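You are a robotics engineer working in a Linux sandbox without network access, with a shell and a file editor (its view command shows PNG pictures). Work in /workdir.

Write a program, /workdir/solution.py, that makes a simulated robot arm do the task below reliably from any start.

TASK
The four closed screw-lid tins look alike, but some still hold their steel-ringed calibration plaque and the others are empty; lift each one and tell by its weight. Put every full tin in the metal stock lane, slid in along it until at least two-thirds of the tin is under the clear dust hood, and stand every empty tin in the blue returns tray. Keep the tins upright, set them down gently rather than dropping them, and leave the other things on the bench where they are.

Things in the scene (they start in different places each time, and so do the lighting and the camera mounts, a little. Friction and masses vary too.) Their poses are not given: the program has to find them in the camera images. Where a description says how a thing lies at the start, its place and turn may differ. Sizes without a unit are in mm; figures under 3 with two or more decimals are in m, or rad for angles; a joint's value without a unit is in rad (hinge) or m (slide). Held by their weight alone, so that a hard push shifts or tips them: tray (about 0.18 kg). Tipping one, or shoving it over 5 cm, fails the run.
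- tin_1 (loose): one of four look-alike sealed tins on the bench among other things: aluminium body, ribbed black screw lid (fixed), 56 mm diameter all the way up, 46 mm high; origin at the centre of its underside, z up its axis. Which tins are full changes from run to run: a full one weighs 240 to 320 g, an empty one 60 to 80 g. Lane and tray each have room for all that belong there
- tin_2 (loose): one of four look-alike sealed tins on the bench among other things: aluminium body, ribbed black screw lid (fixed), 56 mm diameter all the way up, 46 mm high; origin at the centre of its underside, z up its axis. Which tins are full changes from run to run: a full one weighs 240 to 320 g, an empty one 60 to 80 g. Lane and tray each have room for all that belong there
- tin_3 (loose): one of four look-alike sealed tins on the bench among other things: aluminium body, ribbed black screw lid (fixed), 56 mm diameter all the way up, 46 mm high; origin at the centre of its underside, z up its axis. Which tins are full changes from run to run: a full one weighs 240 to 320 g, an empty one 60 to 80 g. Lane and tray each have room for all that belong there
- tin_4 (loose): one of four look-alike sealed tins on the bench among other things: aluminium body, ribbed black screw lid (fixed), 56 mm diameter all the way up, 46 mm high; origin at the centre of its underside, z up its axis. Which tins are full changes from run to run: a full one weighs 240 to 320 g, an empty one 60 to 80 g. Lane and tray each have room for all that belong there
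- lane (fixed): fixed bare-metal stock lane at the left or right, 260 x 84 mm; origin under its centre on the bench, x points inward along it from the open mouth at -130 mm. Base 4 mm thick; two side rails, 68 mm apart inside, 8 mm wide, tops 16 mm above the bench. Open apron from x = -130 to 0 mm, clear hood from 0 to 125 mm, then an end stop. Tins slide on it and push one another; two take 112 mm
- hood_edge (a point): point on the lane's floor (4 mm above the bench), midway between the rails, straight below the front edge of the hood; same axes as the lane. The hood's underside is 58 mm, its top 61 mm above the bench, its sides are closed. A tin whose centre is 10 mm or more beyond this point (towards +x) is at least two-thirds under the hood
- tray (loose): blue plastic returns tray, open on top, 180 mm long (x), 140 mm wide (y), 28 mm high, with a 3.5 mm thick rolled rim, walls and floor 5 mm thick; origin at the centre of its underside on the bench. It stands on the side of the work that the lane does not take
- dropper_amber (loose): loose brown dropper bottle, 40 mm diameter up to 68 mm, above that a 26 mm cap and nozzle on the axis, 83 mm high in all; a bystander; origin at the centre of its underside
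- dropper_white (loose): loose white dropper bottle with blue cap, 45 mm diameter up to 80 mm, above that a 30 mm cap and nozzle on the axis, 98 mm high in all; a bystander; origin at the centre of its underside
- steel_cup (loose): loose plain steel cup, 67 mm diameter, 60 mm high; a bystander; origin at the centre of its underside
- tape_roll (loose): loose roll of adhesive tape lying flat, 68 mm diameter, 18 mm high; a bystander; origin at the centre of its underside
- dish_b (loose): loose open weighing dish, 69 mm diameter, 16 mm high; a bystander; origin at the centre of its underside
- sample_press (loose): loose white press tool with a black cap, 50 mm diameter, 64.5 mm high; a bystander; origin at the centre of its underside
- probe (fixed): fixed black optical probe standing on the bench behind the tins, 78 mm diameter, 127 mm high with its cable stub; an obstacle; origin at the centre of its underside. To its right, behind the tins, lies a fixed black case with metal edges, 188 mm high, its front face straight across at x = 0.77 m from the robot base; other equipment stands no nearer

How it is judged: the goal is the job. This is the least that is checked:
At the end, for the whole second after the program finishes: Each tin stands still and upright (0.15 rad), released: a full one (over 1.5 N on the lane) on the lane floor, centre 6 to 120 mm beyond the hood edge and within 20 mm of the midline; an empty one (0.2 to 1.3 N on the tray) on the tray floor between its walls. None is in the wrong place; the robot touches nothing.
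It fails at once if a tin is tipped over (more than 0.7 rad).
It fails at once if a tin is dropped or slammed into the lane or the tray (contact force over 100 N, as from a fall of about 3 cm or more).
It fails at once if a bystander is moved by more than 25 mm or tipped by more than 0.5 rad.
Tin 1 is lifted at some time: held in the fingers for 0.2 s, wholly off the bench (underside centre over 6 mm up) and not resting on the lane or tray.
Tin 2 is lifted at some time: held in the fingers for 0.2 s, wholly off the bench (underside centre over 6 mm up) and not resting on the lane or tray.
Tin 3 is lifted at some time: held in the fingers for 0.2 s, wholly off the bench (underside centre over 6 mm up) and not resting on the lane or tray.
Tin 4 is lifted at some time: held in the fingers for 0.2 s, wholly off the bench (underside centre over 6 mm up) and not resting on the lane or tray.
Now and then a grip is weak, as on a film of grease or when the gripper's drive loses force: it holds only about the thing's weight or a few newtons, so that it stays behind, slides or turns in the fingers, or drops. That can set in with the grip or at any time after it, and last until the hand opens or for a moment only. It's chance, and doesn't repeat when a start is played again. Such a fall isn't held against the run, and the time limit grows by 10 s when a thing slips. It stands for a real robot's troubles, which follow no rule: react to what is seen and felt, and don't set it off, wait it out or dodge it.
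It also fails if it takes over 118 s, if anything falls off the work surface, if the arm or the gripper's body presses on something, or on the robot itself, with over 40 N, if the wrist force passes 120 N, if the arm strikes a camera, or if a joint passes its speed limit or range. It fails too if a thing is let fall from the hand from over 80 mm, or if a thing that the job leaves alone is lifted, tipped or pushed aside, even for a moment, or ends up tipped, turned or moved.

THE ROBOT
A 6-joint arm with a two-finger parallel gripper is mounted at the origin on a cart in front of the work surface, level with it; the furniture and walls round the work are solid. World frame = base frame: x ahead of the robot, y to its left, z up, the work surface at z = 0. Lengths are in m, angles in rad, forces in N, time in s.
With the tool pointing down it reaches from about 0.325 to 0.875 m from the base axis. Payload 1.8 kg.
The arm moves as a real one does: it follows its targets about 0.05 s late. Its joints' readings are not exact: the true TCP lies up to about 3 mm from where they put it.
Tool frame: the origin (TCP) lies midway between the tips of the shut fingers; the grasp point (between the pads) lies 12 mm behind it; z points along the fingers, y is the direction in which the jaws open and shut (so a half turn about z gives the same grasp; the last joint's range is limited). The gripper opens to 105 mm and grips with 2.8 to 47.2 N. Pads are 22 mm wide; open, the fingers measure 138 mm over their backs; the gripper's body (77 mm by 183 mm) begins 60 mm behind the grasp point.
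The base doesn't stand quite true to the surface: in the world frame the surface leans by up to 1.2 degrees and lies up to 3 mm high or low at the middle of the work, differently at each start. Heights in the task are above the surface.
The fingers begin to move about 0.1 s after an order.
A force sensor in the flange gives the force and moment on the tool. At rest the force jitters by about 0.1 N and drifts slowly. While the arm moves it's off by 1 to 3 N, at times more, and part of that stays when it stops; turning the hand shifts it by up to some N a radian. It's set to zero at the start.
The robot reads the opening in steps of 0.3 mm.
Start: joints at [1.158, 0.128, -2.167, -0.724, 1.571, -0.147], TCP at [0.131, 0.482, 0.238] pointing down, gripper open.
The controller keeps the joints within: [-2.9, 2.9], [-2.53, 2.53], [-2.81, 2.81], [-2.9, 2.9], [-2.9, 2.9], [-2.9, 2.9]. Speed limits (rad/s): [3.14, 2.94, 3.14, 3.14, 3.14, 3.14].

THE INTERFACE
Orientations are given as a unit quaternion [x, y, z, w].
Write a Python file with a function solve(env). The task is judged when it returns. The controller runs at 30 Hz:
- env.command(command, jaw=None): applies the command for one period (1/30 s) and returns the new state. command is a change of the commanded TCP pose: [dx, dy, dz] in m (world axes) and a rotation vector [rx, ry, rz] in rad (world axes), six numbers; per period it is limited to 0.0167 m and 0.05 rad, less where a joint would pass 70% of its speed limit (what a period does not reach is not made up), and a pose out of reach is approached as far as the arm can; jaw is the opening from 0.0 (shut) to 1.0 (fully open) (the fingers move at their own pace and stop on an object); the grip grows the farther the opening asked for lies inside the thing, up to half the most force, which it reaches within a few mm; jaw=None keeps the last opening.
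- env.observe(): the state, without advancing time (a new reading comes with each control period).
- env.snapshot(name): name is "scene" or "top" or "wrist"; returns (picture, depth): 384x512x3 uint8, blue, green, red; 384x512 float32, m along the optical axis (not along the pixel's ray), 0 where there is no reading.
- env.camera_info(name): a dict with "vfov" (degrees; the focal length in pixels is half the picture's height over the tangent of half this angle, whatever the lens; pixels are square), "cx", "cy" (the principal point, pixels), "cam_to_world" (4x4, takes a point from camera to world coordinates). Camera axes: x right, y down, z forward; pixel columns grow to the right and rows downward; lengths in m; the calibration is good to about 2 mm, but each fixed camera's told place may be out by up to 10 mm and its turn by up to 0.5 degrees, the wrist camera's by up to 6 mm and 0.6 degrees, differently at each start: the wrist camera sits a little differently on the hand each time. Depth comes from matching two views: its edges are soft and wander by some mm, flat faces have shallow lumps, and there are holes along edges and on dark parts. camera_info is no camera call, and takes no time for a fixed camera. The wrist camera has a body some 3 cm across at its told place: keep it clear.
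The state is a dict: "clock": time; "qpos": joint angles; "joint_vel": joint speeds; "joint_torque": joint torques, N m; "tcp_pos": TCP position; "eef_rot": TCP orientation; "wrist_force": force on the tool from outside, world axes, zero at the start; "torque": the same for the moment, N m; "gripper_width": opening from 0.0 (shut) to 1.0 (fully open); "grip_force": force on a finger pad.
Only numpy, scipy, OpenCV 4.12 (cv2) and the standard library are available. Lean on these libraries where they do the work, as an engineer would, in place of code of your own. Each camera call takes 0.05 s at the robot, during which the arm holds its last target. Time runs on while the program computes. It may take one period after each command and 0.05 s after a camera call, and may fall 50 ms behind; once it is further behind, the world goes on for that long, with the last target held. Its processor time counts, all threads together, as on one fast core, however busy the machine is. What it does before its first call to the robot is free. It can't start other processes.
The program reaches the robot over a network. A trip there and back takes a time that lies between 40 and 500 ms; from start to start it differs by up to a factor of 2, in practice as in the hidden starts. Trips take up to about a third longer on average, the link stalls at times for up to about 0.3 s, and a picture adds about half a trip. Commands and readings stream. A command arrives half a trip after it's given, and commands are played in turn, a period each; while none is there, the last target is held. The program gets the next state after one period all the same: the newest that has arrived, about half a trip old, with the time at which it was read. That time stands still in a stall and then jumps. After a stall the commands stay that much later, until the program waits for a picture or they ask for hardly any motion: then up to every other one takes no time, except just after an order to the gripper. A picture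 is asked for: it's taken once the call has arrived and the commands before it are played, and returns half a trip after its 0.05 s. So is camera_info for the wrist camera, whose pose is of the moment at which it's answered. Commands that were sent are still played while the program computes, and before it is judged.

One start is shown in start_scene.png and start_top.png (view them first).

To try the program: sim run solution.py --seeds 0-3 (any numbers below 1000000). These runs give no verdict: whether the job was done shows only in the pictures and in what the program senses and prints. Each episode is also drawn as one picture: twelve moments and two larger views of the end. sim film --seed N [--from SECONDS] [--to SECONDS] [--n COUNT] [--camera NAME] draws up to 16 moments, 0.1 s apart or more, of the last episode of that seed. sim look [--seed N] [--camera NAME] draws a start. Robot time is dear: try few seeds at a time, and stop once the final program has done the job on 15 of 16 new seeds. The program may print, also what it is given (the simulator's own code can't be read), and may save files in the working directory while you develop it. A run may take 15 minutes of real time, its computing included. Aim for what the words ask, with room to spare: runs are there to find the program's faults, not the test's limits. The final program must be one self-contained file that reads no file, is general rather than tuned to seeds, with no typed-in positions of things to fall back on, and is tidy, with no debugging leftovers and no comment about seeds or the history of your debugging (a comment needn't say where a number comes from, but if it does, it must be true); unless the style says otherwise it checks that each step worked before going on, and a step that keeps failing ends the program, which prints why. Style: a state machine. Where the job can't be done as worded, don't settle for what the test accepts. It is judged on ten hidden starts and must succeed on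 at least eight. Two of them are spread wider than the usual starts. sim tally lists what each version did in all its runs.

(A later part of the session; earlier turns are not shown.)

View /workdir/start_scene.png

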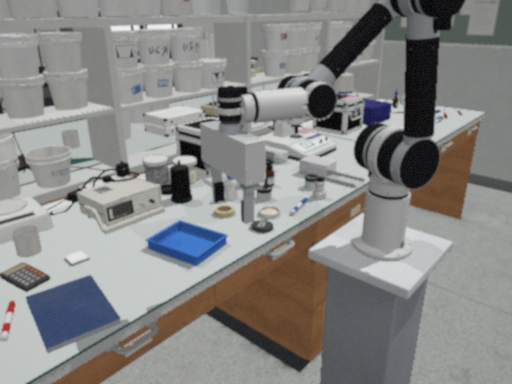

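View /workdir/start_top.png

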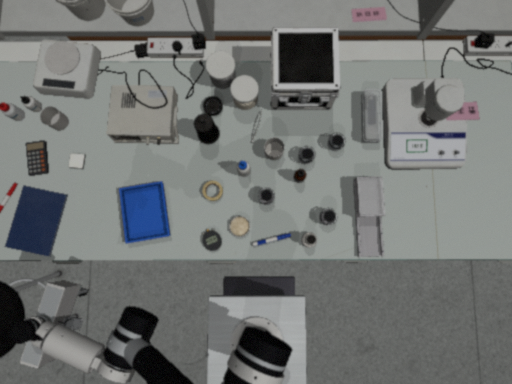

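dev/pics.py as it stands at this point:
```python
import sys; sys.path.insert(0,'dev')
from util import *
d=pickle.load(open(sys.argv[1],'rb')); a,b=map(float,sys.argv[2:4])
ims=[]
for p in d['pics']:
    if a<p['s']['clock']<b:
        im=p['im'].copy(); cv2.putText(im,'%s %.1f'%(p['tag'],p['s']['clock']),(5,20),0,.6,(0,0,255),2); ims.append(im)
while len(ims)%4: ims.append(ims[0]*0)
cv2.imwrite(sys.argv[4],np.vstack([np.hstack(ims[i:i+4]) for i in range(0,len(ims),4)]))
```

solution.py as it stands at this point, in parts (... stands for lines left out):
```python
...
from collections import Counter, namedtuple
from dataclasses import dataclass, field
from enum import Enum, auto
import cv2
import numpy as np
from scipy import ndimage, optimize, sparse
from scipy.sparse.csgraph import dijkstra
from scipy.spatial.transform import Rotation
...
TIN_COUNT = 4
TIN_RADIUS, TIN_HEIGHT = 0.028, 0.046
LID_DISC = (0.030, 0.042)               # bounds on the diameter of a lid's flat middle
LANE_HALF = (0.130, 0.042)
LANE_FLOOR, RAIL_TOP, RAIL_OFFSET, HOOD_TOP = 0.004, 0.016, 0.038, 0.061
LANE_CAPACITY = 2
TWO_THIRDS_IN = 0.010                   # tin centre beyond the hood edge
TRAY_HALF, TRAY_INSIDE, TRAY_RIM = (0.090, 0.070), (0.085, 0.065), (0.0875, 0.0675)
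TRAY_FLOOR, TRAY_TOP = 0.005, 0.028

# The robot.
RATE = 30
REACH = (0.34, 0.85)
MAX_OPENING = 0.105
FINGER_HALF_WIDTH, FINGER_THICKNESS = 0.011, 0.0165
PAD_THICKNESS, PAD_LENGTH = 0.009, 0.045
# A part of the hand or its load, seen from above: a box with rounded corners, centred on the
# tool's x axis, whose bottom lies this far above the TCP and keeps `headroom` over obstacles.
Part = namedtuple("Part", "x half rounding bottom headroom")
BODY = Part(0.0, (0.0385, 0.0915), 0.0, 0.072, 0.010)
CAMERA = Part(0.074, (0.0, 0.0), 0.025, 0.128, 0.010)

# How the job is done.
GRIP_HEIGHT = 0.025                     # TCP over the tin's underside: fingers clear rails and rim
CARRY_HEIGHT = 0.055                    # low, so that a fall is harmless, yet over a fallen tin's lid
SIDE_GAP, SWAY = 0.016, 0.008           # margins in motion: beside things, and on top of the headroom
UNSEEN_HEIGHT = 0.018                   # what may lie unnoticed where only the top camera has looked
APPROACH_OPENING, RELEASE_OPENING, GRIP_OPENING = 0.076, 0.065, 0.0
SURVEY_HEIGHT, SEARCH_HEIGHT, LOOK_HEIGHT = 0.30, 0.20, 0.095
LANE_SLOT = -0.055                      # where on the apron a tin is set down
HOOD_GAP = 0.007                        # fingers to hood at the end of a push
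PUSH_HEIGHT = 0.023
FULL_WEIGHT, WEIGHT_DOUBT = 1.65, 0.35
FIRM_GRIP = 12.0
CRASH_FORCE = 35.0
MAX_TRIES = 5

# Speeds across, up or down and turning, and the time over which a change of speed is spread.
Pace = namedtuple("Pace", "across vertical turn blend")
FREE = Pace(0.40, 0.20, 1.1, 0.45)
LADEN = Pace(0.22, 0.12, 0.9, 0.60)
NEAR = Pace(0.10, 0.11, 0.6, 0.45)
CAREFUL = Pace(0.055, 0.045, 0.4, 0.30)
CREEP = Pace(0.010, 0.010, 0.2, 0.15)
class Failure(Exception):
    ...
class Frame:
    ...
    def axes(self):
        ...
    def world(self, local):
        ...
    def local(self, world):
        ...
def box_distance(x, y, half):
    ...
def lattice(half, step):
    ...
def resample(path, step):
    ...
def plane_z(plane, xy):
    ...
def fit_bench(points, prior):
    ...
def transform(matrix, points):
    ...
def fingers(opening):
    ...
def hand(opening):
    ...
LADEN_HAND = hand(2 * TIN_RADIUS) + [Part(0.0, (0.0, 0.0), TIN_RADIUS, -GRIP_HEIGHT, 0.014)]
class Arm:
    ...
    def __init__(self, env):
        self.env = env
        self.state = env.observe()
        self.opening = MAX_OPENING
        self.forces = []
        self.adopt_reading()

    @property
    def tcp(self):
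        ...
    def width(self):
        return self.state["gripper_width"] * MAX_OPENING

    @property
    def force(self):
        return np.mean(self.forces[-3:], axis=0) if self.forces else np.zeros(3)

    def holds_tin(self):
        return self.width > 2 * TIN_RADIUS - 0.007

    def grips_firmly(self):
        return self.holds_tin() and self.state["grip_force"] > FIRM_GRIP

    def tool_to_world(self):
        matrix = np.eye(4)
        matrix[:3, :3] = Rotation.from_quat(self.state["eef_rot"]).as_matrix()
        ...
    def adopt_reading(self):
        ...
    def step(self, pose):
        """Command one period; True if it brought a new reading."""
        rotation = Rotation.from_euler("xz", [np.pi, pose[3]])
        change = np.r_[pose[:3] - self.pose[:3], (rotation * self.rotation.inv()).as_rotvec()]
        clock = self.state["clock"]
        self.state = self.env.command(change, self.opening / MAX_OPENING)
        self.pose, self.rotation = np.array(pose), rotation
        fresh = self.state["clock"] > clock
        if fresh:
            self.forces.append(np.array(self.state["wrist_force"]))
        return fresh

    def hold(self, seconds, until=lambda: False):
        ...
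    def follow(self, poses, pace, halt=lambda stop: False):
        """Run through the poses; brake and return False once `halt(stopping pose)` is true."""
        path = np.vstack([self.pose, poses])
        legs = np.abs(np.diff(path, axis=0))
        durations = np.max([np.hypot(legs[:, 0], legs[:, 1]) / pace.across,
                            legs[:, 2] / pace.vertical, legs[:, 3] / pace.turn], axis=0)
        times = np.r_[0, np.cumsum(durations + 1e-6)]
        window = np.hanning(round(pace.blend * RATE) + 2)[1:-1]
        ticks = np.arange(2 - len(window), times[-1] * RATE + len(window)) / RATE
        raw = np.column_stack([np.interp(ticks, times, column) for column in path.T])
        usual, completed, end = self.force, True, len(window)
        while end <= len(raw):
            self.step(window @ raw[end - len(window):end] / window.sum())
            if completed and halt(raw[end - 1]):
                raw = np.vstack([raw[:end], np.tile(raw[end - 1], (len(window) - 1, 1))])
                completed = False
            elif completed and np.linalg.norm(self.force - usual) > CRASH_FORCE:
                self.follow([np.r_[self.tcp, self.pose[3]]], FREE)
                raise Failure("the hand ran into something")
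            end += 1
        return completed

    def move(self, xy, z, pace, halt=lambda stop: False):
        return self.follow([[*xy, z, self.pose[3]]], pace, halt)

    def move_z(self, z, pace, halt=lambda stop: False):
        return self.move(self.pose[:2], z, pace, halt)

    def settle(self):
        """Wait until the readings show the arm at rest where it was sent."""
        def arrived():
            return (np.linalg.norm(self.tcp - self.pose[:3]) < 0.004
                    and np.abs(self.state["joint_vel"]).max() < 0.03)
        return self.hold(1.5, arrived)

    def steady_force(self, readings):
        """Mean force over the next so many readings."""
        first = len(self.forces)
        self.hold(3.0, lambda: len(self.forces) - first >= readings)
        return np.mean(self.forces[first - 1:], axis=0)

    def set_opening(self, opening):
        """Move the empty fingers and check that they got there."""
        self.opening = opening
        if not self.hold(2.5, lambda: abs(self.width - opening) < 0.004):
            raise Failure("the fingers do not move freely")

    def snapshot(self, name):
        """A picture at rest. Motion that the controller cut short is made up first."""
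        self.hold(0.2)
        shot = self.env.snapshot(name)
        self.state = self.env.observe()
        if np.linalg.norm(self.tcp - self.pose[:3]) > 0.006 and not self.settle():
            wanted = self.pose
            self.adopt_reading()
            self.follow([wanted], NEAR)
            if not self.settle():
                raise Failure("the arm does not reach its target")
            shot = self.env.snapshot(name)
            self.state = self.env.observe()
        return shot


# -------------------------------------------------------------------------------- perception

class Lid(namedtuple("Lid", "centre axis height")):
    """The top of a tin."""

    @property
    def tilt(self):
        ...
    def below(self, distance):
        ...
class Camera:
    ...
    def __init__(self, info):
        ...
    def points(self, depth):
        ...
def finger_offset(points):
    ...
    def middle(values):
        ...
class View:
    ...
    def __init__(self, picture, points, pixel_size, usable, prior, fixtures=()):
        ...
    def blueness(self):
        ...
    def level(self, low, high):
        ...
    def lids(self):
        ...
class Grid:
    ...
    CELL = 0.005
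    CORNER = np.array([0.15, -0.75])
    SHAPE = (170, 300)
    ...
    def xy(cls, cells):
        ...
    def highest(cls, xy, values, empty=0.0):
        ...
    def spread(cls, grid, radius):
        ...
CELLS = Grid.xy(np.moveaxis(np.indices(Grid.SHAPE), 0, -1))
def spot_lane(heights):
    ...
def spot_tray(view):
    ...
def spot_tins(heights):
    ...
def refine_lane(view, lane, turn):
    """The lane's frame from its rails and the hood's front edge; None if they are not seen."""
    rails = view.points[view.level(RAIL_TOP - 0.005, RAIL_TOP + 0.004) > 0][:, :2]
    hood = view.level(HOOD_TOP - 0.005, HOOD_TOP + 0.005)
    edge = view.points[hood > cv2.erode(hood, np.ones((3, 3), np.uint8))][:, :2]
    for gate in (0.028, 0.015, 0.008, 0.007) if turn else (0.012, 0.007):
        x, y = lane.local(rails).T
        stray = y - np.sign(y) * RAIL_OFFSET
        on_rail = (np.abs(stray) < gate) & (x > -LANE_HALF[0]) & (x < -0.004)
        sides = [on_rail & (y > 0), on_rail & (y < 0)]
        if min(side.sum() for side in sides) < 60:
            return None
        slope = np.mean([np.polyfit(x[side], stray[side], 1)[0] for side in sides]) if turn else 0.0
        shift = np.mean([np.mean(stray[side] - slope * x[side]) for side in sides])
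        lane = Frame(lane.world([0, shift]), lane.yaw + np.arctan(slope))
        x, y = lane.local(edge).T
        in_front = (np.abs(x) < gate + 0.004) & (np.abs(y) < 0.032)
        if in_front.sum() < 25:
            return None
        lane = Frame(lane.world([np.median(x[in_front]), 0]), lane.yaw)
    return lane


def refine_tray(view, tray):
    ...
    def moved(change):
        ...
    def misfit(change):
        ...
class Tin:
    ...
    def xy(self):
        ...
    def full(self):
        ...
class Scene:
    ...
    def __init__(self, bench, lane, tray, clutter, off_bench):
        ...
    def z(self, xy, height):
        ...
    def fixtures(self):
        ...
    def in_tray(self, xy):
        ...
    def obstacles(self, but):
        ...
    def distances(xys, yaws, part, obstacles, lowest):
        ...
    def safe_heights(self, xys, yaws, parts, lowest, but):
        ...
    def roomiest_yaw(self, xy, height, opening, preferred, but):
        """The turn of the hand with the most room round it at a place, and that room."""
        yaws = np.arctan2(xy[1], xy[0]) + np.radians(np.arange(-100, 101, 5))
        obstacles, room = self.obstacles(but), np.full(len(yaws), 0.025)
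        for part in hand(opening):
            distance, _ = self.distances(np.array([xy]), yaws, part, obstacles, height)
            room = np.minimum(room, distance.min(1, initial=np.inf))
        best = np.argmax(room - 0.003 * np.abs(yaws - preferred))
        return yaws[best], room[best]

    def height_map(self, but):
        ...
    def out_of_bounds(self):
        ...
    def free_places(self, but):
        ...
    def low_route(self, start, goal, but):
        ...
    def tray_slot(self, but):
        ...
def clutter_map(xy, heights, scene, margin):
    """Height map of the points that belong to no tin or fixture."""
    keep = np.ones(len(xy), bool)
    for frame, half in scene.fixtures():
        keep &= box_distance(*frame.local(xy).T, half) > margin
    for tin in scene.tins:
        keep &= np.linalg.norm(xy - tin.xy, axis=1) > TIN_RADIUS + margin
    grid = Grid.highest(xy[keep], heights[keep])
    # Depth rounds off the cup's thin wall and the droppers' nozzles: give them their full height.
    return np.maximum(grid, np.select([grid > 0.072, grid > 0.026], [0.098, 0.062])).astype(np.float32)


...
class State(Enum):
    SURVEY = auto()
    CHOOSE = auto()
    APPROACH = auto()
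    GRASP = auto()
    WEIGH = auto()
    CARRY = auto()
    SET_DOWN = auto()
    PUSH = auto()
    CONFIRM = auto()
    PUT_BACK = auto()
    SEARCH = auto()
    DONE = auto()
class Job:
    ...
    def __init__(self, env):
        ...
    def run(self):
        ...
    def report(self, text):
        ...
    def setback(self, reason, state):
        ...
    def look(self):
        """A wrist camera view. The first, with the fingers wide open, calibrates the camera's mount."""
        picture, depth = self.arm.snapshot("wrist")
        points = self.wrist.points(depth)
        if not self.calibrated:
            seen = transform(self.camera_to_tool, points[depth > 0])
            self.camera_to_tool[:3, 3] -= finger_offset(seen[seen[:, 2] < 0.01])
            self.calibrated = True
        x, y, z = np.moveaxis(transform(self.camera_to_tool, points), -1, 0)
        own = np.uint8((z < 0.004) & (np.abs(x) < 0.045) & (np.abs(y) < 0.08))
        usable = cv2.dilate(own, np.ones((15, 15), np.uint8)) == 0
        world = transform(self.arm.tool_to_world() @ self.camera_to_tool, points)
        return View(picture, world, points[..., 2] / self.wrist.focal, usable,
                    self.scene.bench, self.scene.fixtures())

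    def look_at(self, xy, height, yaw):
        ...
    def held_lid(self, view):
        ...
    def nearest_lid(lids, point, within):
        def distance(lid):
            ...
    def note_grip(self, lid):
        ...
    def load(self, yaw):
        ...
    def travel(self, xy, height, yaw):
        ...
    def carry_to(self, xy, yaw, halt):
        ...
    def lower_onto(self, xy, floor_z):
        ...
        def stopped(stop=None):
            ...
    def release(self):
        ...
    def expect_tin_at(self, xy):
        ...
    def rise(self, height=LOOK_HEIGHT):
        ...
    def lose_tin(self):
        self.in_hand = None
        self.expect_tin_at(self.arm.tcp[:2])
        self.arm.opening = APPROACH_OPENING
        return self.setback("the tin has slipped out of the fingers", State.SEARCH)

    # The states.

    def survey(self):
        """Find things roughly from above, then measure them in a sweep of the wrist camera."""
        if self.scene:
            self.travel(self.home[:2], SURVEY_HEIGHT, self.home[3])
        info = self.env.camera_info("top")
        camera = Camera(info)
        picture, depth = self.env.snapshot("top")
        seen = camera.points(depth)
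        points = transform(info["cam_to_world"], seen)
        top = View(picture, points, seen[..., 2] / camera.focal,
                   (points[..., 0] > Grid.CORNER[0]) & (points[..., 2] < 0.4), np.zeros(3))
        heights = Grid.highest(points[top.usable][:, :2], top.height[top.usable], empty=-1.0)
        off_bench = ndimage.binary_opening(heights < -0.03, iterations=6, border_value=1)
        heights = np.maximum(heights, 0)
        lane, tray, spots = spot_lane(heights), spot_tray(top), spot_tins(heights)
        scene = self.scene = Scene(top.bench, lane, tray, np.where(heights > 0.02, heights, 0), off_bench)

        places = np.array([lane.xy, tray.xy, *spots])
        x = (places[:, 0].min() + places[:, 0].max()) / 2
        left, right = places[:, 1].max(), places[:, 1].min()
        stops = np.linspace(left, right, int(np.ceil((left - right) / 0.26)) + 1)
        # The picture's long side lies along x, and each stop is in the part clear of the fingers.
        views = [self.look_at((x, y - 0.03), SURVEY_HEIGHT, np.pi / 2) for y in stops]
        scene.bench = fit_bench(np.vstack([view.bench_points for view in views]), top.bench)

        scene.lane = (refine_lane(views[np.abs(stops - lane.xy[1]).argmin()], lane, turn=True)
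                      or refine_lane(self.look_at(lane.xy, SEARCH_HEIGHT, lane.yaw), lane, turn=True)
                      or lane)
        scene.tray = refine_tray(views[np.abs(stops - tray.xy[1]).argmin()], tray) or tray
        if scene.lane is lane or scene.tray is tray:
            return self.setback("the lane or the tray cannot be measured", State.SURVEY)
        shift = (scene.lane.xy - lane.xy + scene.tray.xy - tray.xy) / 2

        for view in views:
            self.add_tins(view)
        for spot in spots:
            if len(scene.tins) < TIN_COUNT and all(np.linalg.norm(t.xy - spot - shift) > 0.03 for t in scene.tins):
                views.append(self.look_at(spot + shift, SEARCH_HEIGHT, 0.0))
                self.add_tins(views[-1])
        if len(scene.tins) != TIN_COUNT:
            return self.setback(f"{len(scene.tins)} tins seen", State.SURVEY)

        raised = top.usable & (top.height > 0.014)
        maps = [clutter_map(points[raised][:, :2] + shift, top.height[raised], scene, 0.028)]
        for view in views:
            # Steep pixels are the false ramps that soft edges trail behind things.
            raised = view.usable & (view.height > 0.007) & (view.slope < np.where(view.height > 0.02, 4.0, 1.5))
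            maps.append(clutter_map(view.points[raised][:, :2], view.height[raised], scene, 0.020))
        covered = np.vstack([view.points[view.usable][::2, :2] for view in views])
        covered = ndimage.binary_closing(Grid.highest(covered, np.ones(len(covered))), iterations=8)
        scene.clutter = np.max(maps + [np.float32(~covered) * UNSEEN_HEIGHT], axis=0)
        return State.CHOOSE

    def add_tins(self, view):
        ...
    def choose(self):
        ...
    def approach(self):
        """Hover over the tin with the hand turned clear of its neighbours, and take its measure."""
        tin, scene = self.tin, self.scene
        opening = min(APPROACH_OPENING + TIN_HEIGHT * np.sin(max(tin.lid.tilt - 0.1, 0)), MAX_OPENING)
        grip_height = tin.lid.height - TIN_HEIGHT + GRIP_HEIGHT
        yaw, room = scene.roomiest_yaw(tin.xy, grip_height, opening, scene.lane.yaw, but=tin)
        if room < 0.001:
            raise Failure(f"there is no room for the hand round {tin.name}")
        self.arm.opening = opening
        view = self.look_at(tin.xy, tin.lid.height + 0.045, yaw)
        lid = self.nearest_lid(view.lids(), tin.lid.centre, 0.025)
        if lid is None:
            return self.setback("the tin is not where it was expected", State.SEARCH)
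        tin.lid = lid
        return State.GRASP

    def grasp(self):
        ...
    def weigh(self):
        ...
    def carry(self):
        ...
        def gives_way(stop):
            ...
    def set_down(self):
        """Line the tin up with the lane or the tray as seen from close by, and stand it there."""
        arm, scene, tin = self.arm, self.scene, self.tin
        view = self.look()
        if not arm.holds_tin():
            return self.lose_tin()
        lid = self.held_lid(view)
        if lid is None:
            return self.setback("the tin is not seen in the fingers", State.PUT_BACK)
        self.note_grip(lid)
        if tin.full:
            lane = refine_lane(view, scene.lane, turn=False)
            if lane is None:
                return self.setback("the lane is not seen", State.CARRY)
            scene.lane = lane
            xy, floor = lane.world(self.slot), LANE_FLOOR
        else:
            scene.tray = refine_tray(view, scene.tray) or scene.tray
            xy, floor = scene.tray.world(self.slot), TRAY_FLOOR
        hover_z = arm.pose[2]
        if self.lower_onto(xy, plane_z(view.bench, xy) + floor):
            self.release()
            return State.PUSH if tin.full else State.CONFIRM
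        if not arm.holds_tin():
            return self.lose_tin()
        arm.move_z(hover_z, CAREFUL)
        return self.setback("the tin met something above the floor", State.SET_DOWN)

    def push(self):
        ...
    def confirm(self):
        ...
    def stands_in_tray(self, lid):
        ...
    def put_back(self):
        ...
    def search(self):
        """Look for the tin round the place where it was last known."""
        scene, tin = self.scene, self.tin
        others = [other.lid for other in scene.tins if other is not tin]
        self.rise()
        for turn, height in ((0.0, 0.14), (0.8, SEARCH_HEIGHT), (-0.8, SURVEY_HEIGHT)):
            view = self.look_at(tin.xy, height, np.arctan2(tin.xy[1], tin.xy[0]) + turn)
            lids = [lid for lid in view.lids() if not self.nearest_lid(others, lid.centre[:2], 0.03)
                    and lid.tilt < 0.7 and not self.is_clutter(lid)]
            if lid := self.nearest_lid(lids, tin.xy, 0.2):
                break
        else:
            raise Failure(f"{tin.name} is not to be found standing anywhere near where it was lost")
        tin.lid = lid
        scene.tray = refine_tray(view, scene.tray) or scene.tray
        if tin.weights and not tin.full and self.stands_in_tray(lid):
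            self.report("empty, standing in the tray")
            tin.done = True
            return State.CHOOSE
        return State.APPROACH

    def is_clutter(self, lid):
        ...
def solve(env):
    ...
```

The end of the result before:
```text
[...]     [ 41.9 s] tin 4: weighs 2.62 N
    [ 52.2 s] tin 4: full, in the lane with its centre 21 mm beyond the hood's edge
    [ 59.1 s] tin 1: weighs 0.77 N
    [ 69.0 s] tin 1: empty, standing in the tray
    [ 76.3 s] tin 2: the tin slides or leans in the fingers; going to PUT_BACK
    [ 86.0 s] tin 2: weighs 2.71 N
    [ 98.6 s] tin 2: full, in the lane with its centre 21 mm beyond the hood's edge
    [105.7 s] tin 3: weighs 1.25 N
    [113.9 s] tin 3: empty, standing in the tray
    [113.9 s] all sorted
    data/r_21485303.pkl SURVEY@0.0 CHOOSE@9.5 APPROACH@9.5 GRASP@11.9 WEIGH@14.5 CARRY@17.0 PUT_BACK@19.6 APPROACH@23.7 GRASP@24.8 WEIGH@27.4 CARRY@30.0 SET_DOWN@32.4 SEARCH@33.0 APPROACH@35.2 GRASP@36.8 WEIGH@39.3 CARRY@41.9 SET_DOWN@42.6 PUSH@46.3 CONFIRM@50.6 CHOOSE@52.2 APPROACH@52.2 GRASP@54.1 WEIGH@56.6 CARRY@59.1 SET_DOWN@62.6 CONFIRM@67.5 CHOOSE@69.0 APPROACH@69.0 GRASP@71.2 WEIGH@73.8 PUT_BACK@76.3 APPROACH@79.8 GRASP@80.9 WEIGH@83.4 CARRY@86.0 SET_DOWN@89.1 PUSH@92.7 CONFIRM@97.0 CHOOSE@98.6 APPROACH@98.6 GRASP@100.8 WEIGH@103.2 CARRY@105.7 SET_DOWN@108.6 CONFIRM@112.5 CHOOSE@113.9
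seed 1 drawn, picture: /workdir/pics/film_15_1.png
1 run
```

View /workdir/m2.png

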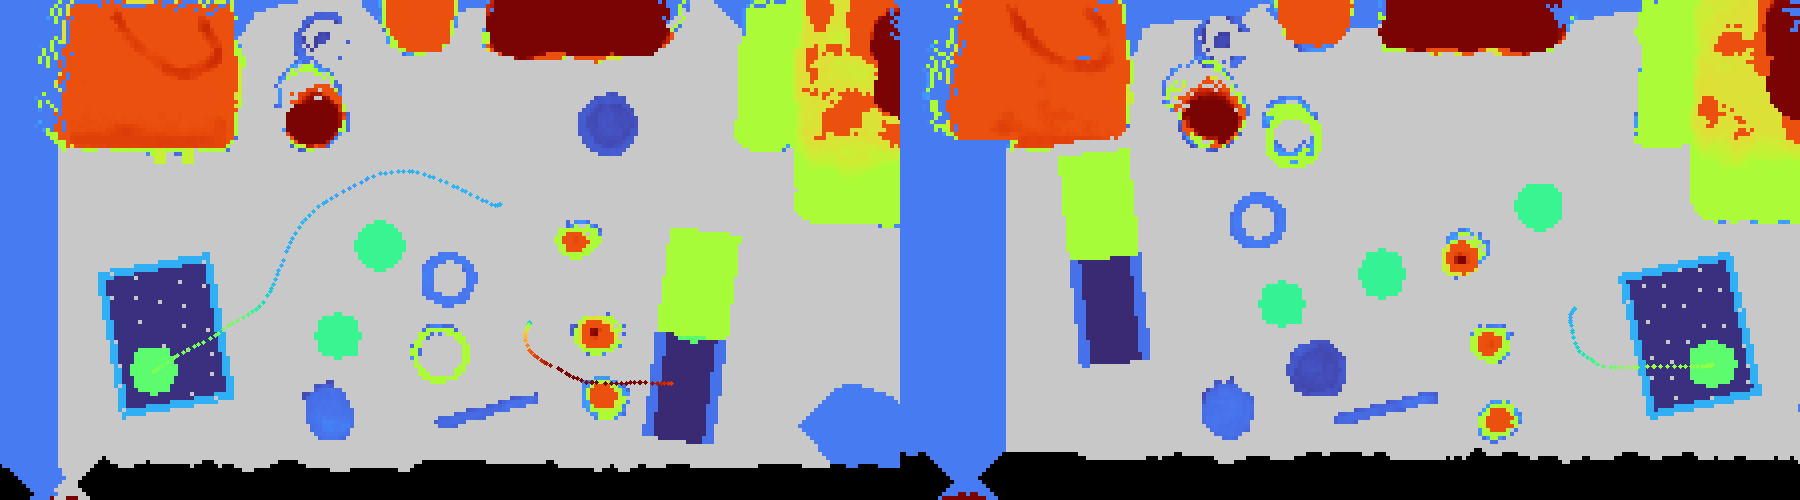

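```bash
cd /workdir; python3 dev/pics.py data/r_21470652.pkl 16 99 m.png; python3 - <<'E'
import pickle,numpy as np,cv2
for f,a,b in(('21470652',48.4,51),('21470652',33,34.8),('21485303',73.5,76.4),('21485303',102,105.4)):
  d=pickle.load(open('/workdir/data/r_%s.pkl'%f,'rb')); print()
  for l in d['log'][::2]:
    if a<l['clock']<b: print(l['tag'],round(l['clock'],2),(l['cmd'][2]*1e3).round(1),(l['tcp_pos'][2]*1e3).round(1),l['wrist_force'].round(1),round(l['gripper_width']*105,1),round(l['grip_force'],1),round(l['jaw']*105))
E
```

View /workdir/m.png

```text

CARRY 48.41 54.3 54.7 [-0.2 -0.8 -2.6] 55.3 23.6 0
CARRY 48.48 54.3 54.7 [-1.5 -1.  -3.3] 55.3 23.6 0
SET_DOWN 48.55 54.3 55.0 [-1.2 -1.7 -2.9] 55.3 23.6 0
SET_DOWN 48.61 54.3 55.2 [-1.2 -0.5 -4.5] 55.3 23.6 0
SET_DOWN 48.68 54.3 55.5 [-2.  -0.4 -3.7] 55.3 23.6 0
SET_DOWN 49.07 54.3 55.3 [-1.8 -0.3 -3.4] 55.3 23.6 0
SET_DOWN 49.14 54.3 55.2 [-1.7 -0.2 -3.3] 55.3 23.6 0
SET_DOWN 49.21 54.1 55.2 [-1.8 -0.3 -3.4] 55.3 23.6 59
SET_DOWN 49.27 53.2 55.2 [-1.6 -0.5 -3.1] 55.3 23.6 59
SET_DOWN 49.34 51.1 55.2 [-1.8  0.2 -3.3] 55.3 23.6 0
SET_DOWN 49.41 48.3 54.9 [-1.4 -0.5 -3.4] 55.3 23.6 0
SET_DOWN 49.48 45.3 53.7 [-2.2 -1.1 -0.9] 57.8 0.0 0
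SET_DOWN 49.52 42.4 52.2 [-1.2 -0.6  0.2] 58.4 0.0 0
SET_DOWN 49.58 40.1 50.0 [-0.7 -0.7  0.7] 59.0 0.0 0
SET_DOWN 49.68 39.0 45.7 [-1.4 -0.1 -0.1] 47.3 0.0 0
SET_DOWN 49.75 38.7 44.2 [-0.5  1.9 17.7] 35.2 8.5 0
SET_DOWN 49.81 38.6 44.1 [-1.   4.1 27.7] 24.4 14.1 0
SET_DOWN 49.87 38.6 43.7 [-1.7 33.6 52.7] 14.8 26.6 0
SET_DOWN 49.94 38.6 43.8 [-1.2 36.9 51. ] 14.2 25.5 0
SET_DOWN 50.01 38.6 43.8 [-0.8 36.5 51.2] 14.2 25.5 0
SET_DOWN 50.08 39.6 43.8 [-1.1 36.9 51.3] 14.2 25.5 0
SET_DOWN 50.14 42.3 43.8 [-0.7 36.7 50.7] 14.2 25.5 0
SET_DOWN 50.2 43.7 43.8 [-1.  36.6 51.1] 14.2 25.5 0
SEARCH 50.27 43.8 43.9 [ 4.7 31.8 39.1] 9.6 18.7 76
SEARCH 50.34 44.5 44.2 [ 4.  11.4 17.1] 2.5 8.0 76
SEARCH 50.42 47.1 44.2 [ 1.   7.2 11.5] 0.6 5.7 76
SEARCH 50.48 47.1 44.2 [ 1.6  7.  12.5] 0.3 6.3 76
SEARCH 50.54 46.7 44.3 [-0.8 -2.8  8.3] 3.4 4.1 76
SEARCH 50.61 46.1 44.5 [-1.5 -1.1 -0.6] 13.6 0.0 76
SEARCH 50.67 45.3 45.6 [-1.4 -1.7 -0.7] 25.6 0.0 76
SEARCH 50.73 44.7 46.0 [-1.2 -1.2 -0.7] 36.8 0.0 76
SEARCH 50.81 44.3 45.6 [-1.1 -0.5 -0.3] 51.0 0.0 76

SET_DOWN 33.27 76.5 77.8 [-2.7 -0.7 -0.4] 55.3 23.6 0
SET_DOWN 33.32 76.5 77.7 [-2.7  0.  -0.9] 55.3 23.6 0
SET_DOWN 33.4 76.3 77.5 [-2.8 -0.5 -0.6] 55.3 23.6 59
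SET_DOWN 33.46 75.4 77.5 [-2.6 -0.2 -0.6] 55.3 23.6 59
SET_DOWN 33.53 73.3 77.4 [-2.7 -0.2 -0.5] 55.3 23.6 0
SET_DOWN 33.6 70.5 77.2 [-2.6  0.1 -0.2] 55.3 23.6 0
SET_DOWN 33.67 67.5 76.4 [-2.6 -0.1  0.7] 57.2 0.0 0
SET_DOWN 33.73 64.5 74.0 [-2.  -0.6 -0.1] 58.7 0.0 0
SET_DOWN 33.8 61.5 71.5 [-2.2  0.1  0.7] 58.7 0.0 0
SET_DOWN 33.86 58.5 69.0 [-3.5 -0.4 -0.1] 52.5 0.0 0
SET_DOWN 33.93 55.5 65.9 [-2.2 -0.8 -0.7] 39.9 0.0 0
SET_DOWN 34.0 52.6 63.3 [-2.6 -0.4  0.2] 27.5 0.0 0
SET_DOWN 34.05 50.6 61.5 [-1.9  0.3  0.6] 17.9 0.0 0
SET_DOWN 34.12 49.7 58.6 [-2.1  0.2  0.8] 4.9 0.0 0
SET_DOWN 34.2 49.6 55.4 [-3.9 -1.6 17. ] 0.9 9.3 0
SET_DOWN 34.27 49.8 55.3 [-5.  -3.3 21.5] 0.3 10.8 0
SET_DOWN 34.33 51.8 55.3 [-6.  -3.3 24.1] 0.3 12.0 0
SET_DOWN 34.41 54.5 55.3 [-6.2 -3.  22.6] 0.3 11.3 0
SEARCH 34.47 55.4 55.3 [-5.8 -3.  22.6] 0.3 11.3 76
SEARCH 34.47 55.6 55.3 [-5.8 -3.  22.6] 0.3 11.3 76
SEARCH 34.58 57.1 55.4 [-1.4  1.5  6.8] 0.3 3.5 76
SEARCH 34.67 61.2 55.4 [-1.7  0.9  5.1] 0.3 2.6 76
SEARCH 34.73 68.5 55.4 [-1.7  0.9  5.1] 0.3 2.6 76

GRASP 73.52 23.1 23.9 [-3.2 -0.1 -0.1] 76.0 0.0 0
GRASP 73.58 23.1 24.1 [-3.6 -0.2  0.2] 76.0 0.0 0
GRASP 73.65 23.1 24.2 [-3.6  0.1  0.3] 72.0 0.0 0
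GRASP 73.69 23.1 24.2 [-3.7  0.2  0.3] 65.5 0.0 0
GRASP 73.69 23.1 24.2 [-3.7  0.2  0.3] 65.5 0.0 0
WEIGH 73.85 23.1 24.2 [-3.5 -0.2  0.3] 55.3 23.6 0
WEIGH 73.91 23.3 24.2 [-3.7 -0.1  0.3] 55.3 23.6 0
WEIGH 73.99 24.2 24.2 [-3.4 -0.2  0.1] 55.3 23.6 0
WEIGH 74.05 26.3 24.2 [-3.7  0.2  0.1] 55.3 23.6 0
WEIGH 74.12 29.1 24.2 [-3.5 -0.1  0. ] 55.3 23.6 0
WEIGH 74.17 32.1 24.2 [-3.6 -0.1  0.3] 55.3 23.6 0
WEIGH 74.21 35.1 24.2 [-3.   0.  -0.8] 55.3 23.6 0
WEIGH 74.32 38.1 26.1 [-3.6  0.6 -2.3] 55.3 23.6 0
WEIGH 74.38 41.1 28.5 [-4.1  0.4 -2.6] 55.3 23.6 0
WEIGH 74.43 44.1 31.0 [-3.4 -0.6 -2.3] 55.3 23.6 0
WEIGH 74.48 47.1 34.0 [-4.5  0.2 -3.3] 55.3 23.6 0
WEIGH 74.56 49.9 38.4 [-3.9 -0.8 -2.9] 55.3 23.6 0
WEIGH 74.62 52.0 41.3 [-3.9 -0.6 -2.7] 55.3 23.6 0
WEIGH 74.72 52.9 46.1 [-3.9 -0.6 -1.3] 55.6 13.2 0
WEIGH 74.78 53.1 48.4 [-3.7  0.3 -3.3] 55.3 23.6 0
WEIGH 74.83 53.1 50.2 [-3.6  0.1 -2.4] 55.3 23.6 0
WEIGH 74.92 53.1 53.5 [-3.6  0.4 -1.5] 55.3 23.6 0
WEIGH 74.99 53.1 55.3 [-3.9  0.6 -2.2] 55.3 23.6 0
WEIGH 75.05 53.1 55.7 [-4.1 -0.3 -1.9] 55.3 23.6 0
WEIGH 75.12 53.1 55.5 [-3.7  0.1 -2.9] 55.3 23.6 0
WEIGH 75.17 53.1 55.4 [-3.1  0.4 -2.4] 55.3 23.6 0
WEIGH 75.26 53.1 55.3 [-3.3  0.1 -3.1] 55.3 23.6 0
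WEIGH 75.33 53.1 55.3 [-3.4  0.  -3. ] 55.3 23.6 0
WEIGH 75.39 53.1 55.3 [-3.4 -0.1 -2.6] 55.3 23.6 0
WEIGH 75.46 53.1 55.3 [-3.4 -0.2 -2.7] 55.3 23.6 0
WEIGH 75.52 53.1 55.3 [-3.5  0.4 -2.3] 55.3 23.6 0
WEIGH 75.58 53.1 55.2 [-3.4 -0.1 -2.8] 55.3 23.6 0
WEIGH 75.63 53.1 55.3 [-3.3 -0.2 -2.5] 55.3 23.6 0
WEIGH 75.69 53.1 55.3 [-3.5 -0.  -2.6] 55.3 23.6 0
WEIGH 75.77 53.1 55.2 [-3.3  0.1 -2.6] 55.3 23.6 0
WEIGH 75.86 53.1 55.3 [-3.4  0.2 -2.9] 55.3 23.6 0
PUT_BACK 76.39 53.1 53.9 [-3.8  0.  -2.9] 55.3 23.6 0

GRASP 102.04 22.4 21.9 [-3.5  0.4 -0.1] 76.0 0.0 76
GRASP 102.09 22.4 22.1 [-3.5  0.8  0.9] 76.0 0.0 76
GRASP 102.16 22.4 22.2 [-3.3  0.2  0.3] 76.0 0.0 76
GRASP 102.22 22.4 22.2 [-3.4  0.3  0.5] 76.0 0.0 76
GRASP 102.28 22.4 22.2 [-3.4  0.2  0.4] 76.0 0.0 76
GRASP 102.38 22.4 22.2 [-3.3  0.6  0.4] 76.0 0.0 76
GRASP 102.43 22.4 22.2 [-3.2  0.2  0.2] 76.0 0.0 76
GRASP 102.49 22.4 22.2 [-3.4  0.5  0.6] 76.0 0.0 76
GRASP 102.58 22.4 22.2 [-3.5  0.3  0.5] 76.0 0.0 76
GRASP 102.65 22.4 22.2 [-3.1 -0.   0.3] 76.0 0.0 76
GRASP 102.71 22.4 22.2 [-3.5  0.2  0.3] 76.0 0.0 0
GRASP 102.78 22.4 22.2 [-3.3  0.   0.7] 76.0 0.0 0
GRASP 102.84 22.4 22.2 [-3.  -0.2  0.5] 76.0 0.0 0
GRASP 102.89 22.4 22.2 [-3.3  0.   0.6] 76.0 0.0 0
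GRASP 102.97 22.4 22.2 [-3.3  0.3  0.3] 76.0 0.0 0
GRASP 103.03 22.4 22.2 [-3.2 -0.1  0.8] 75.7 0.0 0
GRASP 103.11 22.4 22.2 [-3.3  0.3  0.3] 65.5 0.0 0
GRASP 103.15 22.4 22.4 [-3.5  0.2  0.2] 58.4 0.0 0
WEIGH 103.2 22.4 22.7 [-3.5  0.4 -0.6] 55.3 23.6 0
WEIGH 103.29 22.6 23.3 [-3.8 -0.3  0.1] 55.3 23.6 0
WEIGH 103.38 23.5 23.5 [-3.6  0.2 -0.1] 55.3 23.6 0
WEIGH 103.45 25.6 23.5 [-3.3  0.1 -0.2] 55.3 23.6 0
WEIGH 103.51 28.4 23.5 [-3.5 -0.3 -0.4] 55.3 23.6 0
WEIGH 103.58 31.4 23.5 [-3.7 -0.4 -0.8] 55.3 23.6 0
WEIGH 103.62 34.4 23.7 [-3.8 -0.4 -0.5] 55.3 23.6 0
WEIGH 103.71 37.4 25.6 [-3.8 -0.6 -0.4] 55.3 23.6 0
WEIGH 103.78 40.4 29.0 [-3.5 -0.1 -0.6] 55.3 23.6 0
WEIGH 103.84 43.4 32.0 [-3.4  0.1 -0.7] 55.3 23.6 0
WEIGH 103.92 46.4 36.4 [-4.   0.5 -0.8] 55.3 23.6 0
WEIGH 103.97 49.2 39.0 [-3.3  0.7 -0.6] 55.3 23.6 0
WEIGH 104.05 51.3 42.2 [-3.   1.  -0.7] 55.3 23.6 0
WEIGH 104.08 52.2 43.3 [-3.3  0.4 -0.6] 55.3 23.6 0
WEIGH 104.18 52.4 47.1 [-3.5  0.3 -0.3] 55.3 23.6 0
WEIGH 104.23 52.4 48.9 [-3.6  0.7 -0.3] 55.3 23.6 0
WEIGH 104.32 52.4 52.2 [-3.5  0.2 -0.2] 55.3 23.6 0
WEIGH 104.38 52.4 54.1 [-3.5 -0.1 -0.1] 55.3 23.6 0
WEIGH 104.45 52.4 55.0 [-3.2  0.  -0.7] 55.3 23.6 0
WEIGH 104.51 52.4 54.8 [-3.3  0.2 -0.9] 55.3 23.6 0
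WEIGH 104.57 52.4 54.7 [-3.5  0.3 -1. ] 55.3 23.6 0
WEIGH 104.61 52.4 54.7 [-3.2  0.3 -0.8] 55.3 23.6 0
WEIGH 104.72 52.4 54.6 [-3.1  0.1 -0.9] 55.3 23.6 0
WEIGH 104.77 52.4 54.6 [-3.3  0.2 -0.5] 55.3 23.6 0
WEIGH 104.85 52.4 54.6 [-3.4 -0.  -0.5] 55.3 23.6 0
WEIGH 104.92 52.4 54.6 [-3.5 -0.2 -0.8] 55.3 23.6 0
WEIGH 104.96 52.4 54.5 [-3.3  0.5 -0.7] 55.3 23.6 0
WEIGH 105.03 52.4 54.5 [-3.5 -0.4 -0.8] 55.3 23.6 0
WEIGH 105.1 52.4 54.5 [-3.6 -0.  -1. ] 55.3 23.6 0
WEIGH 105.16 52.4 54.6 [-3.3  0.2 -1. ] 55.3 23.6 0
WEIGH 105.25 52.4 54.6 [-3.2  0.  -1.1] 55.3 23.6 0
WEIGH 105.32 52.4 54.5 [-3.4  0.1 -0.7] 55.3 23.6 0
```

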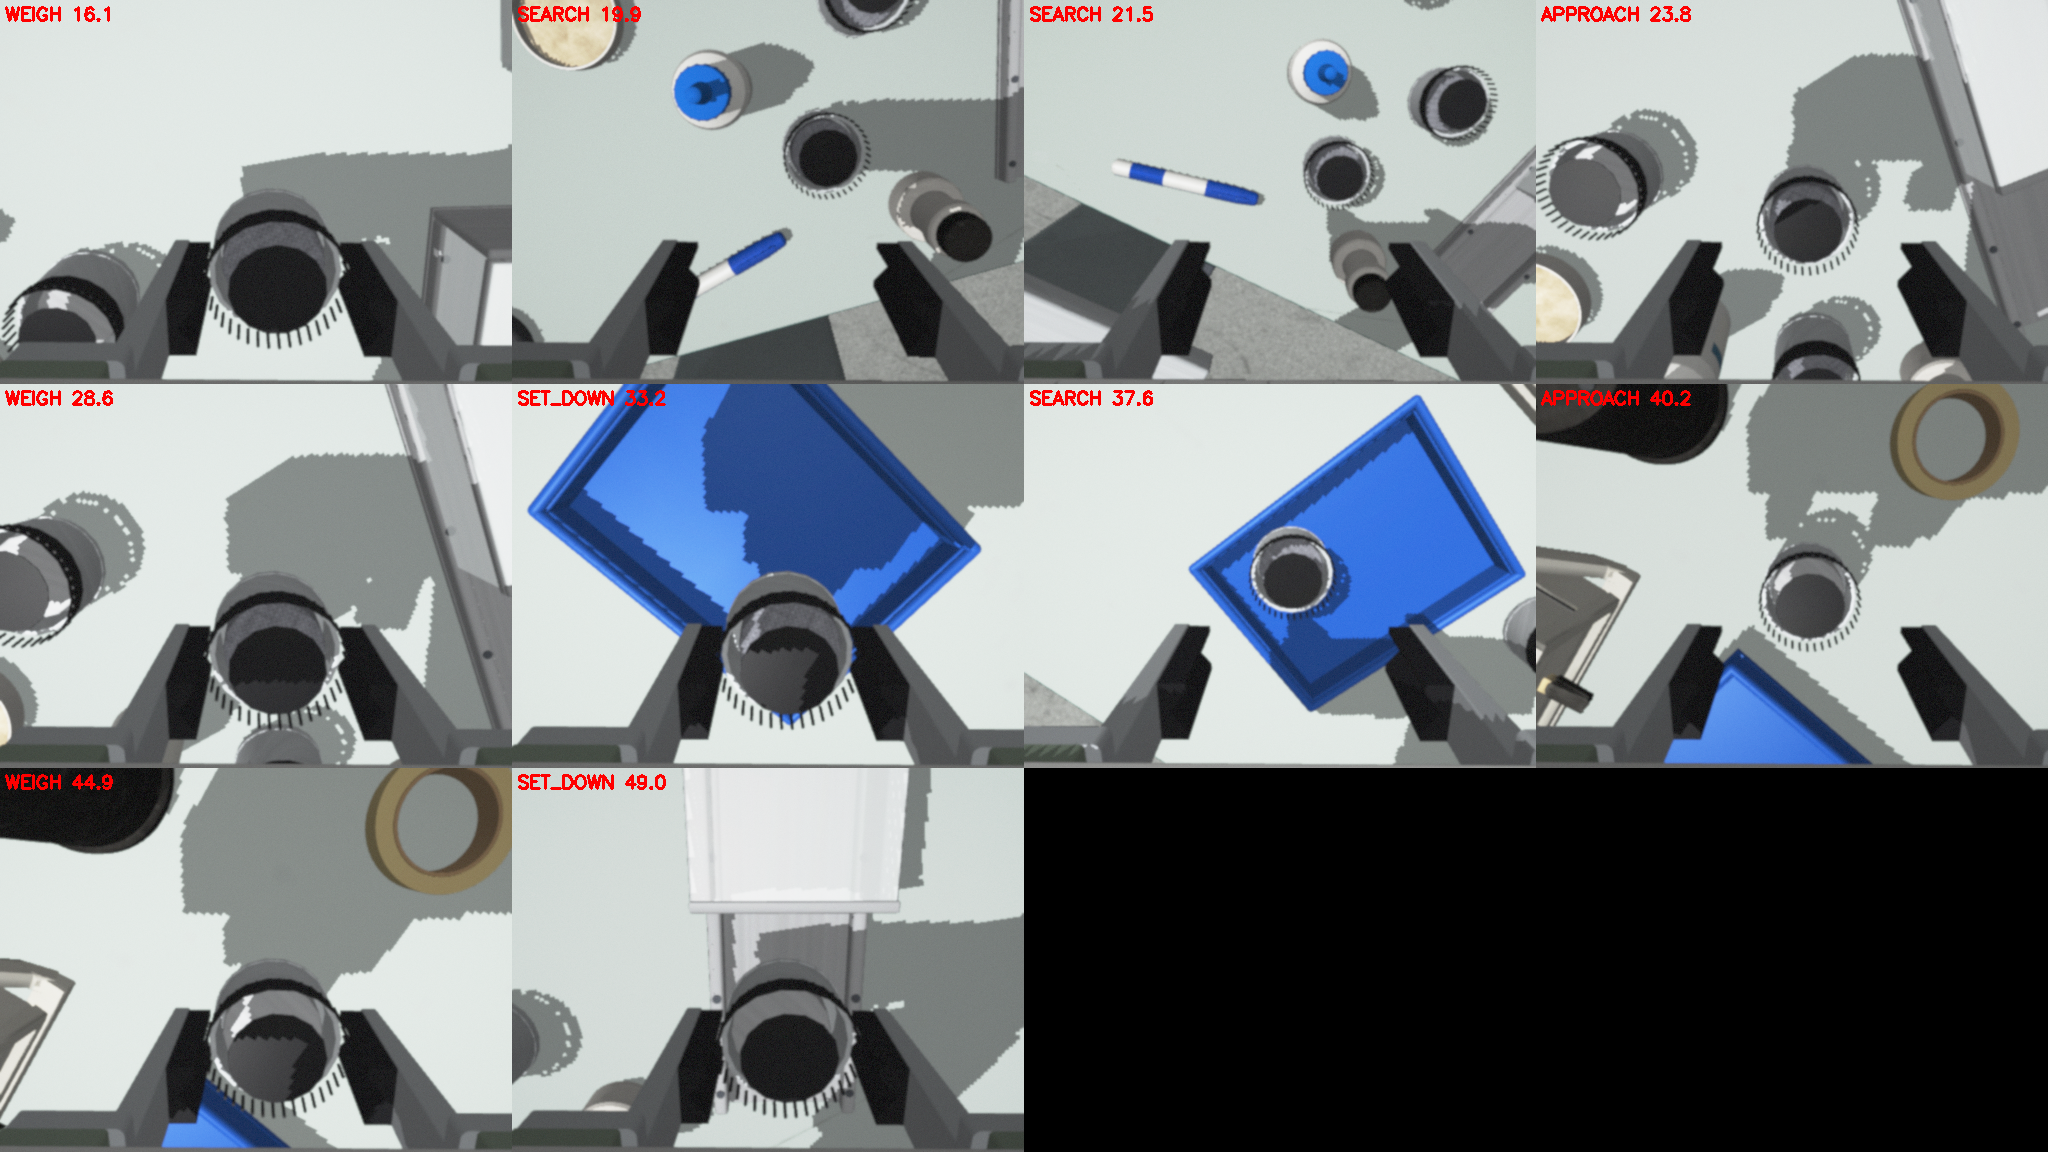

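```bash
cd /workdir; python3 - <<'E'
s=open('solution.py').read()
def rep(a,b):
    global s
    assert s.count(a)==1,(s.count(a),a)
    s=s.replace(a,b)
rep("0.076, 0.065, 0.0\n","0.076, 0.065, 0.047\n")
rep("FULL_WEIGHT, WEIGHT_DOUBT = 1.65, 0.35","FULL_WEIGHT, WEIGHT_DOUBT = 1.7, 0.3    # the sensor reads a lifted load a little high")
rep('''REACH = (0.34, 0.85)
''','''REACH = (0.34, 0.85)
HAND_TURNS = np.radians(np.arange(-165, 146, 5))    # from straight outward, within the last joint's range
LAST_JOINT_SPEED = 1.7
''')
rep('''        self.forces = []
        self.adopt_reading()
''','''        self.forces = []
        self.last_held_at = self.tcp
        self.adopt_reading()
''')
rep('''    def holds_tin(self):
        return self.width > 2 * TIN_RADIUS - 0.007
''','''    def holds_tin(self):
        """With the grip ordered: whether something as wide as a tin keeps the fingers apart."""
        return self.width > GRIP_OPENING + 0.004
''')
rep('''        fresh = self.state["clock"] > clock
''','''        if self.holds_tin():
            self.last_held_at = self.tcp
        fresh = self.state["clock"] > clock
''')
rep('''        durations = np.max([np.hypot(legs[:, 0], legs[:, 1]) / pace.across,
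                            legs[:, 2] / pace.vertical, legs[:, 3] / pace.turn], axis=0)
''','''        twists = np.abs(np.diff(path[:, 3] - np.arctan2(path[:, 1], path[:, 0])))
        durations = np.max([np.hypot(legs[:, 0], legs[:, 1]) / pace.across, legs[:, 2] / pace.vertical,
                            legs[:, 3] / pace.turn, twists / LAST_JOINT_SPEED], axis=0)
''')
rep("usual, completed, end = self.force, True, len(window)","limit, completed, end = np.linalg.norm(self.force) + CRASH_FORCE, True, len(window)")
rep("np.linalg.norm(self.force - usual) > CRASH_FORCE","np.linalg.norm(self.force) > limit")
rep('''    def settle(self):
        """Wait until the readings show the arm at rest where it was sent."""
        def arrived():
            return (np.linalg.norm(self.tcp - self.pose[:3]) < 0.004
                    and np.abs(self.state["joint_vel"]).max() < 0.03)
        return self.hold(1.5, arrived)
''','''    def on_target(self):
        turn = (Rotation.from_quat(self.state["eef_rot"]) * self.rotation.inv()).magnitude()
        return np.linalg.norm(self.tcp - self.pose[:3]) < 0.004 and turn < 0.025

    def settle(self):
        """Wait until the readings show the arm at rest where it was sent."""
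        return self.hold(1.5, lambda: self.on_target() and np.abs(self.state["joint_vel"]).max() < 0.03)
''')
a=s.index("    def snapshot(self, name):"); b=s.index("# -------------------------------------------------------------------------------- perception")
s=s[:a]+'''    def snapshot(self):
        """A wrist picture taken at rest on target. Motion that the controller cut short is made up."""
        for _ in range(MAX_TRIES):
            self.hold(0.2)
            shot = self.env.snapshot("wrist")
            self.state = self.env.observe()
            if self.on_target():
                return shot
            if not self.settle():
                wanted = self.pose
                self.adopt_reading()
                self.pose[3] += 2 * np.pi * round((wanted[3] - self.pose[3]) / (2 * np.pi))
                self.follow([wanted], NEAR)
        raise Failure("the arm does not reach its target")


'''+s[b:]
rep('self.arm.snapshot("wrist")','self.arm.snapshot()')
rep('''        lane = Frame(lane.world([np.median(x[in_front]), 0]), lane.yaw)
    return lane
''','''        lane = Frame(lane.world([np.median(x[in_front]), 0]), lane.yaw)
    return lane if abs(stray[sides[0]].mean() - stray[sides[1]].mean()) < 0.005 else None
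''')
rep("np.arctan2(xy[1], xy[0]) + np.radians(np.arange(-100, 101, 5))","np.arctan2(xy[1], xy[0]) + HAND_TURNS")
rep("np.select([grid > 0.072, grid > 0.026], [0.098, 0.062])","np.select([grid > 0.090, grid > 0.068, grid > 0.026], [0.098, 0.083, 0.062])")
rep("    return np.maximum(grid, np.select(","    full = np.select(")
rep(", 0.083, 0.062])).astype(np.float32)\n",", 0.083, 0.062])\n    return np.maximum(grid, np.float32(full))\n")
rep('''        self.expect_tin_at(self.arm.tcp[:2])
        self.arm.opening = APPROACH_OPENING
''','''        self.expect_tin_at(self.arm.last_held_at[:2])
''')
rep('''        top = View(picture, points, seen[..., 2] / camera.focal,
                   (points[..., 0] > Grid.CORNER[0]) & (points[..., 2] < 0.4), np.zeros(3))
''','''        robot = ((points[..., 0] < Grid.CORNER[0]) | (points[..., 2] > 0.4)
                 | (np.linalg.norm(points[..., :2] - self.home[:2], axis=-1) < 0.13))
        top = View(picture, points, seen[..., 2] / camera.focal, ~robot, np.zeros(3))
''')
rep('''            lane = refine_lane(view, scene.lane, turn=False)
            if lane is None:
                return self.setback("the lane is not seen", State.CARRY)
            scene.lane = lane
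            xy, floor = lane.world(self.slot), LANE_FLOOR
''','''            scene.lane = refine_lane(view, scene.lane, turn=False) or scene.lane
            xy, floor = scene.lane.world(self.slot), LANE_FLOOR
''')
rep('''        for turn, height in ((0.0, 0.14), (0.8, SEARCH_HEIGHT), (-0.8, SURVEY_HEIGHT)):
            view = self.look_at(tin.xy, height, np.arctan2(tin.xy[1], tin.xy[0]) + turn)
''','''        self.arm.opening = APPROACH_OPENING
        outward = np.arctan2(tin.xy[1], tin.xy[0])
        as_it_is = np.clip(self.arm.pose[3], *(outward + HAND_TURNS[[0, -1]]))
        for yaw, height in ((as_it_is, 0.14), (outward + 0.8, SEARCH_HEIGHT), (outward - 0.8, SURVEY_HEIGHT)):
            view = self.look_at(tin.xy, height, yaw)
''')
rep('''f"{tin.name} is not to be found standing anywhere near where it was lost"''','''"no standing tin is to be seen near there: it has fallen over or rolled away"''')
rep('''f"there is no room for the hand round {tin.name}"''','''"there is no room for the hand round the tin"''')
open('solution.py','w').write(s)
E
python3 - <<'E'
import pickle,glob,numpy as np
from scipy.spatial.transform import Rotation as R
E=[];Q=[]
for f in glob.glob('/workdir/data/r_*'):
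    d=pickle.load(open(f,'rb')); t=np.array([l['clock'] for l in d['log']])
    for p in d['pics'][1:]:
        i=np.searchsorted(t,p['s']['clock']-.06)-1; c=d['log'][i]['cmd']
        E.append((np.linalg.norm(p['s']['tcp_pos']-c[:3]),(R.from_quat(p['s']['eef_rot'])*R.from_euler('xz',[np.pi,c[3]]).inv()).magnitude()))
        s=p['s']; Q.append((np.hypot(*c[:2]),np.degrees(s['qpos'][5]+c[3]-np.arctan2(c[1],c[0]))))
print(np.percentile(E,[50,90,99,100],axis=0)); Q=np.array(Q); print(Q[Q[:,0].argsort()][::25])
E
```

```text
[[0.0015574  0.00270964]
 [0.0026178  0.0046649 ]
 [0.00357992 0.00591511]
 [0.00421462 0.00866066]]
[[  0.41422176 -10.10663967]
 [  0.49369231  -8.51259599]
 [  0.52610706  -7.91712283]
 [  0.53514972  -7.80477432]
 [  0.55136356  -7.53787884]
 [  0.58481372  -7.12556814]
 [  0.60675302  -6.88863095]
 [  0.61445694  -6.76514219]
 [  0.6539698   -6.38902608]
 [  0.70006901  -5.97468971]]
```

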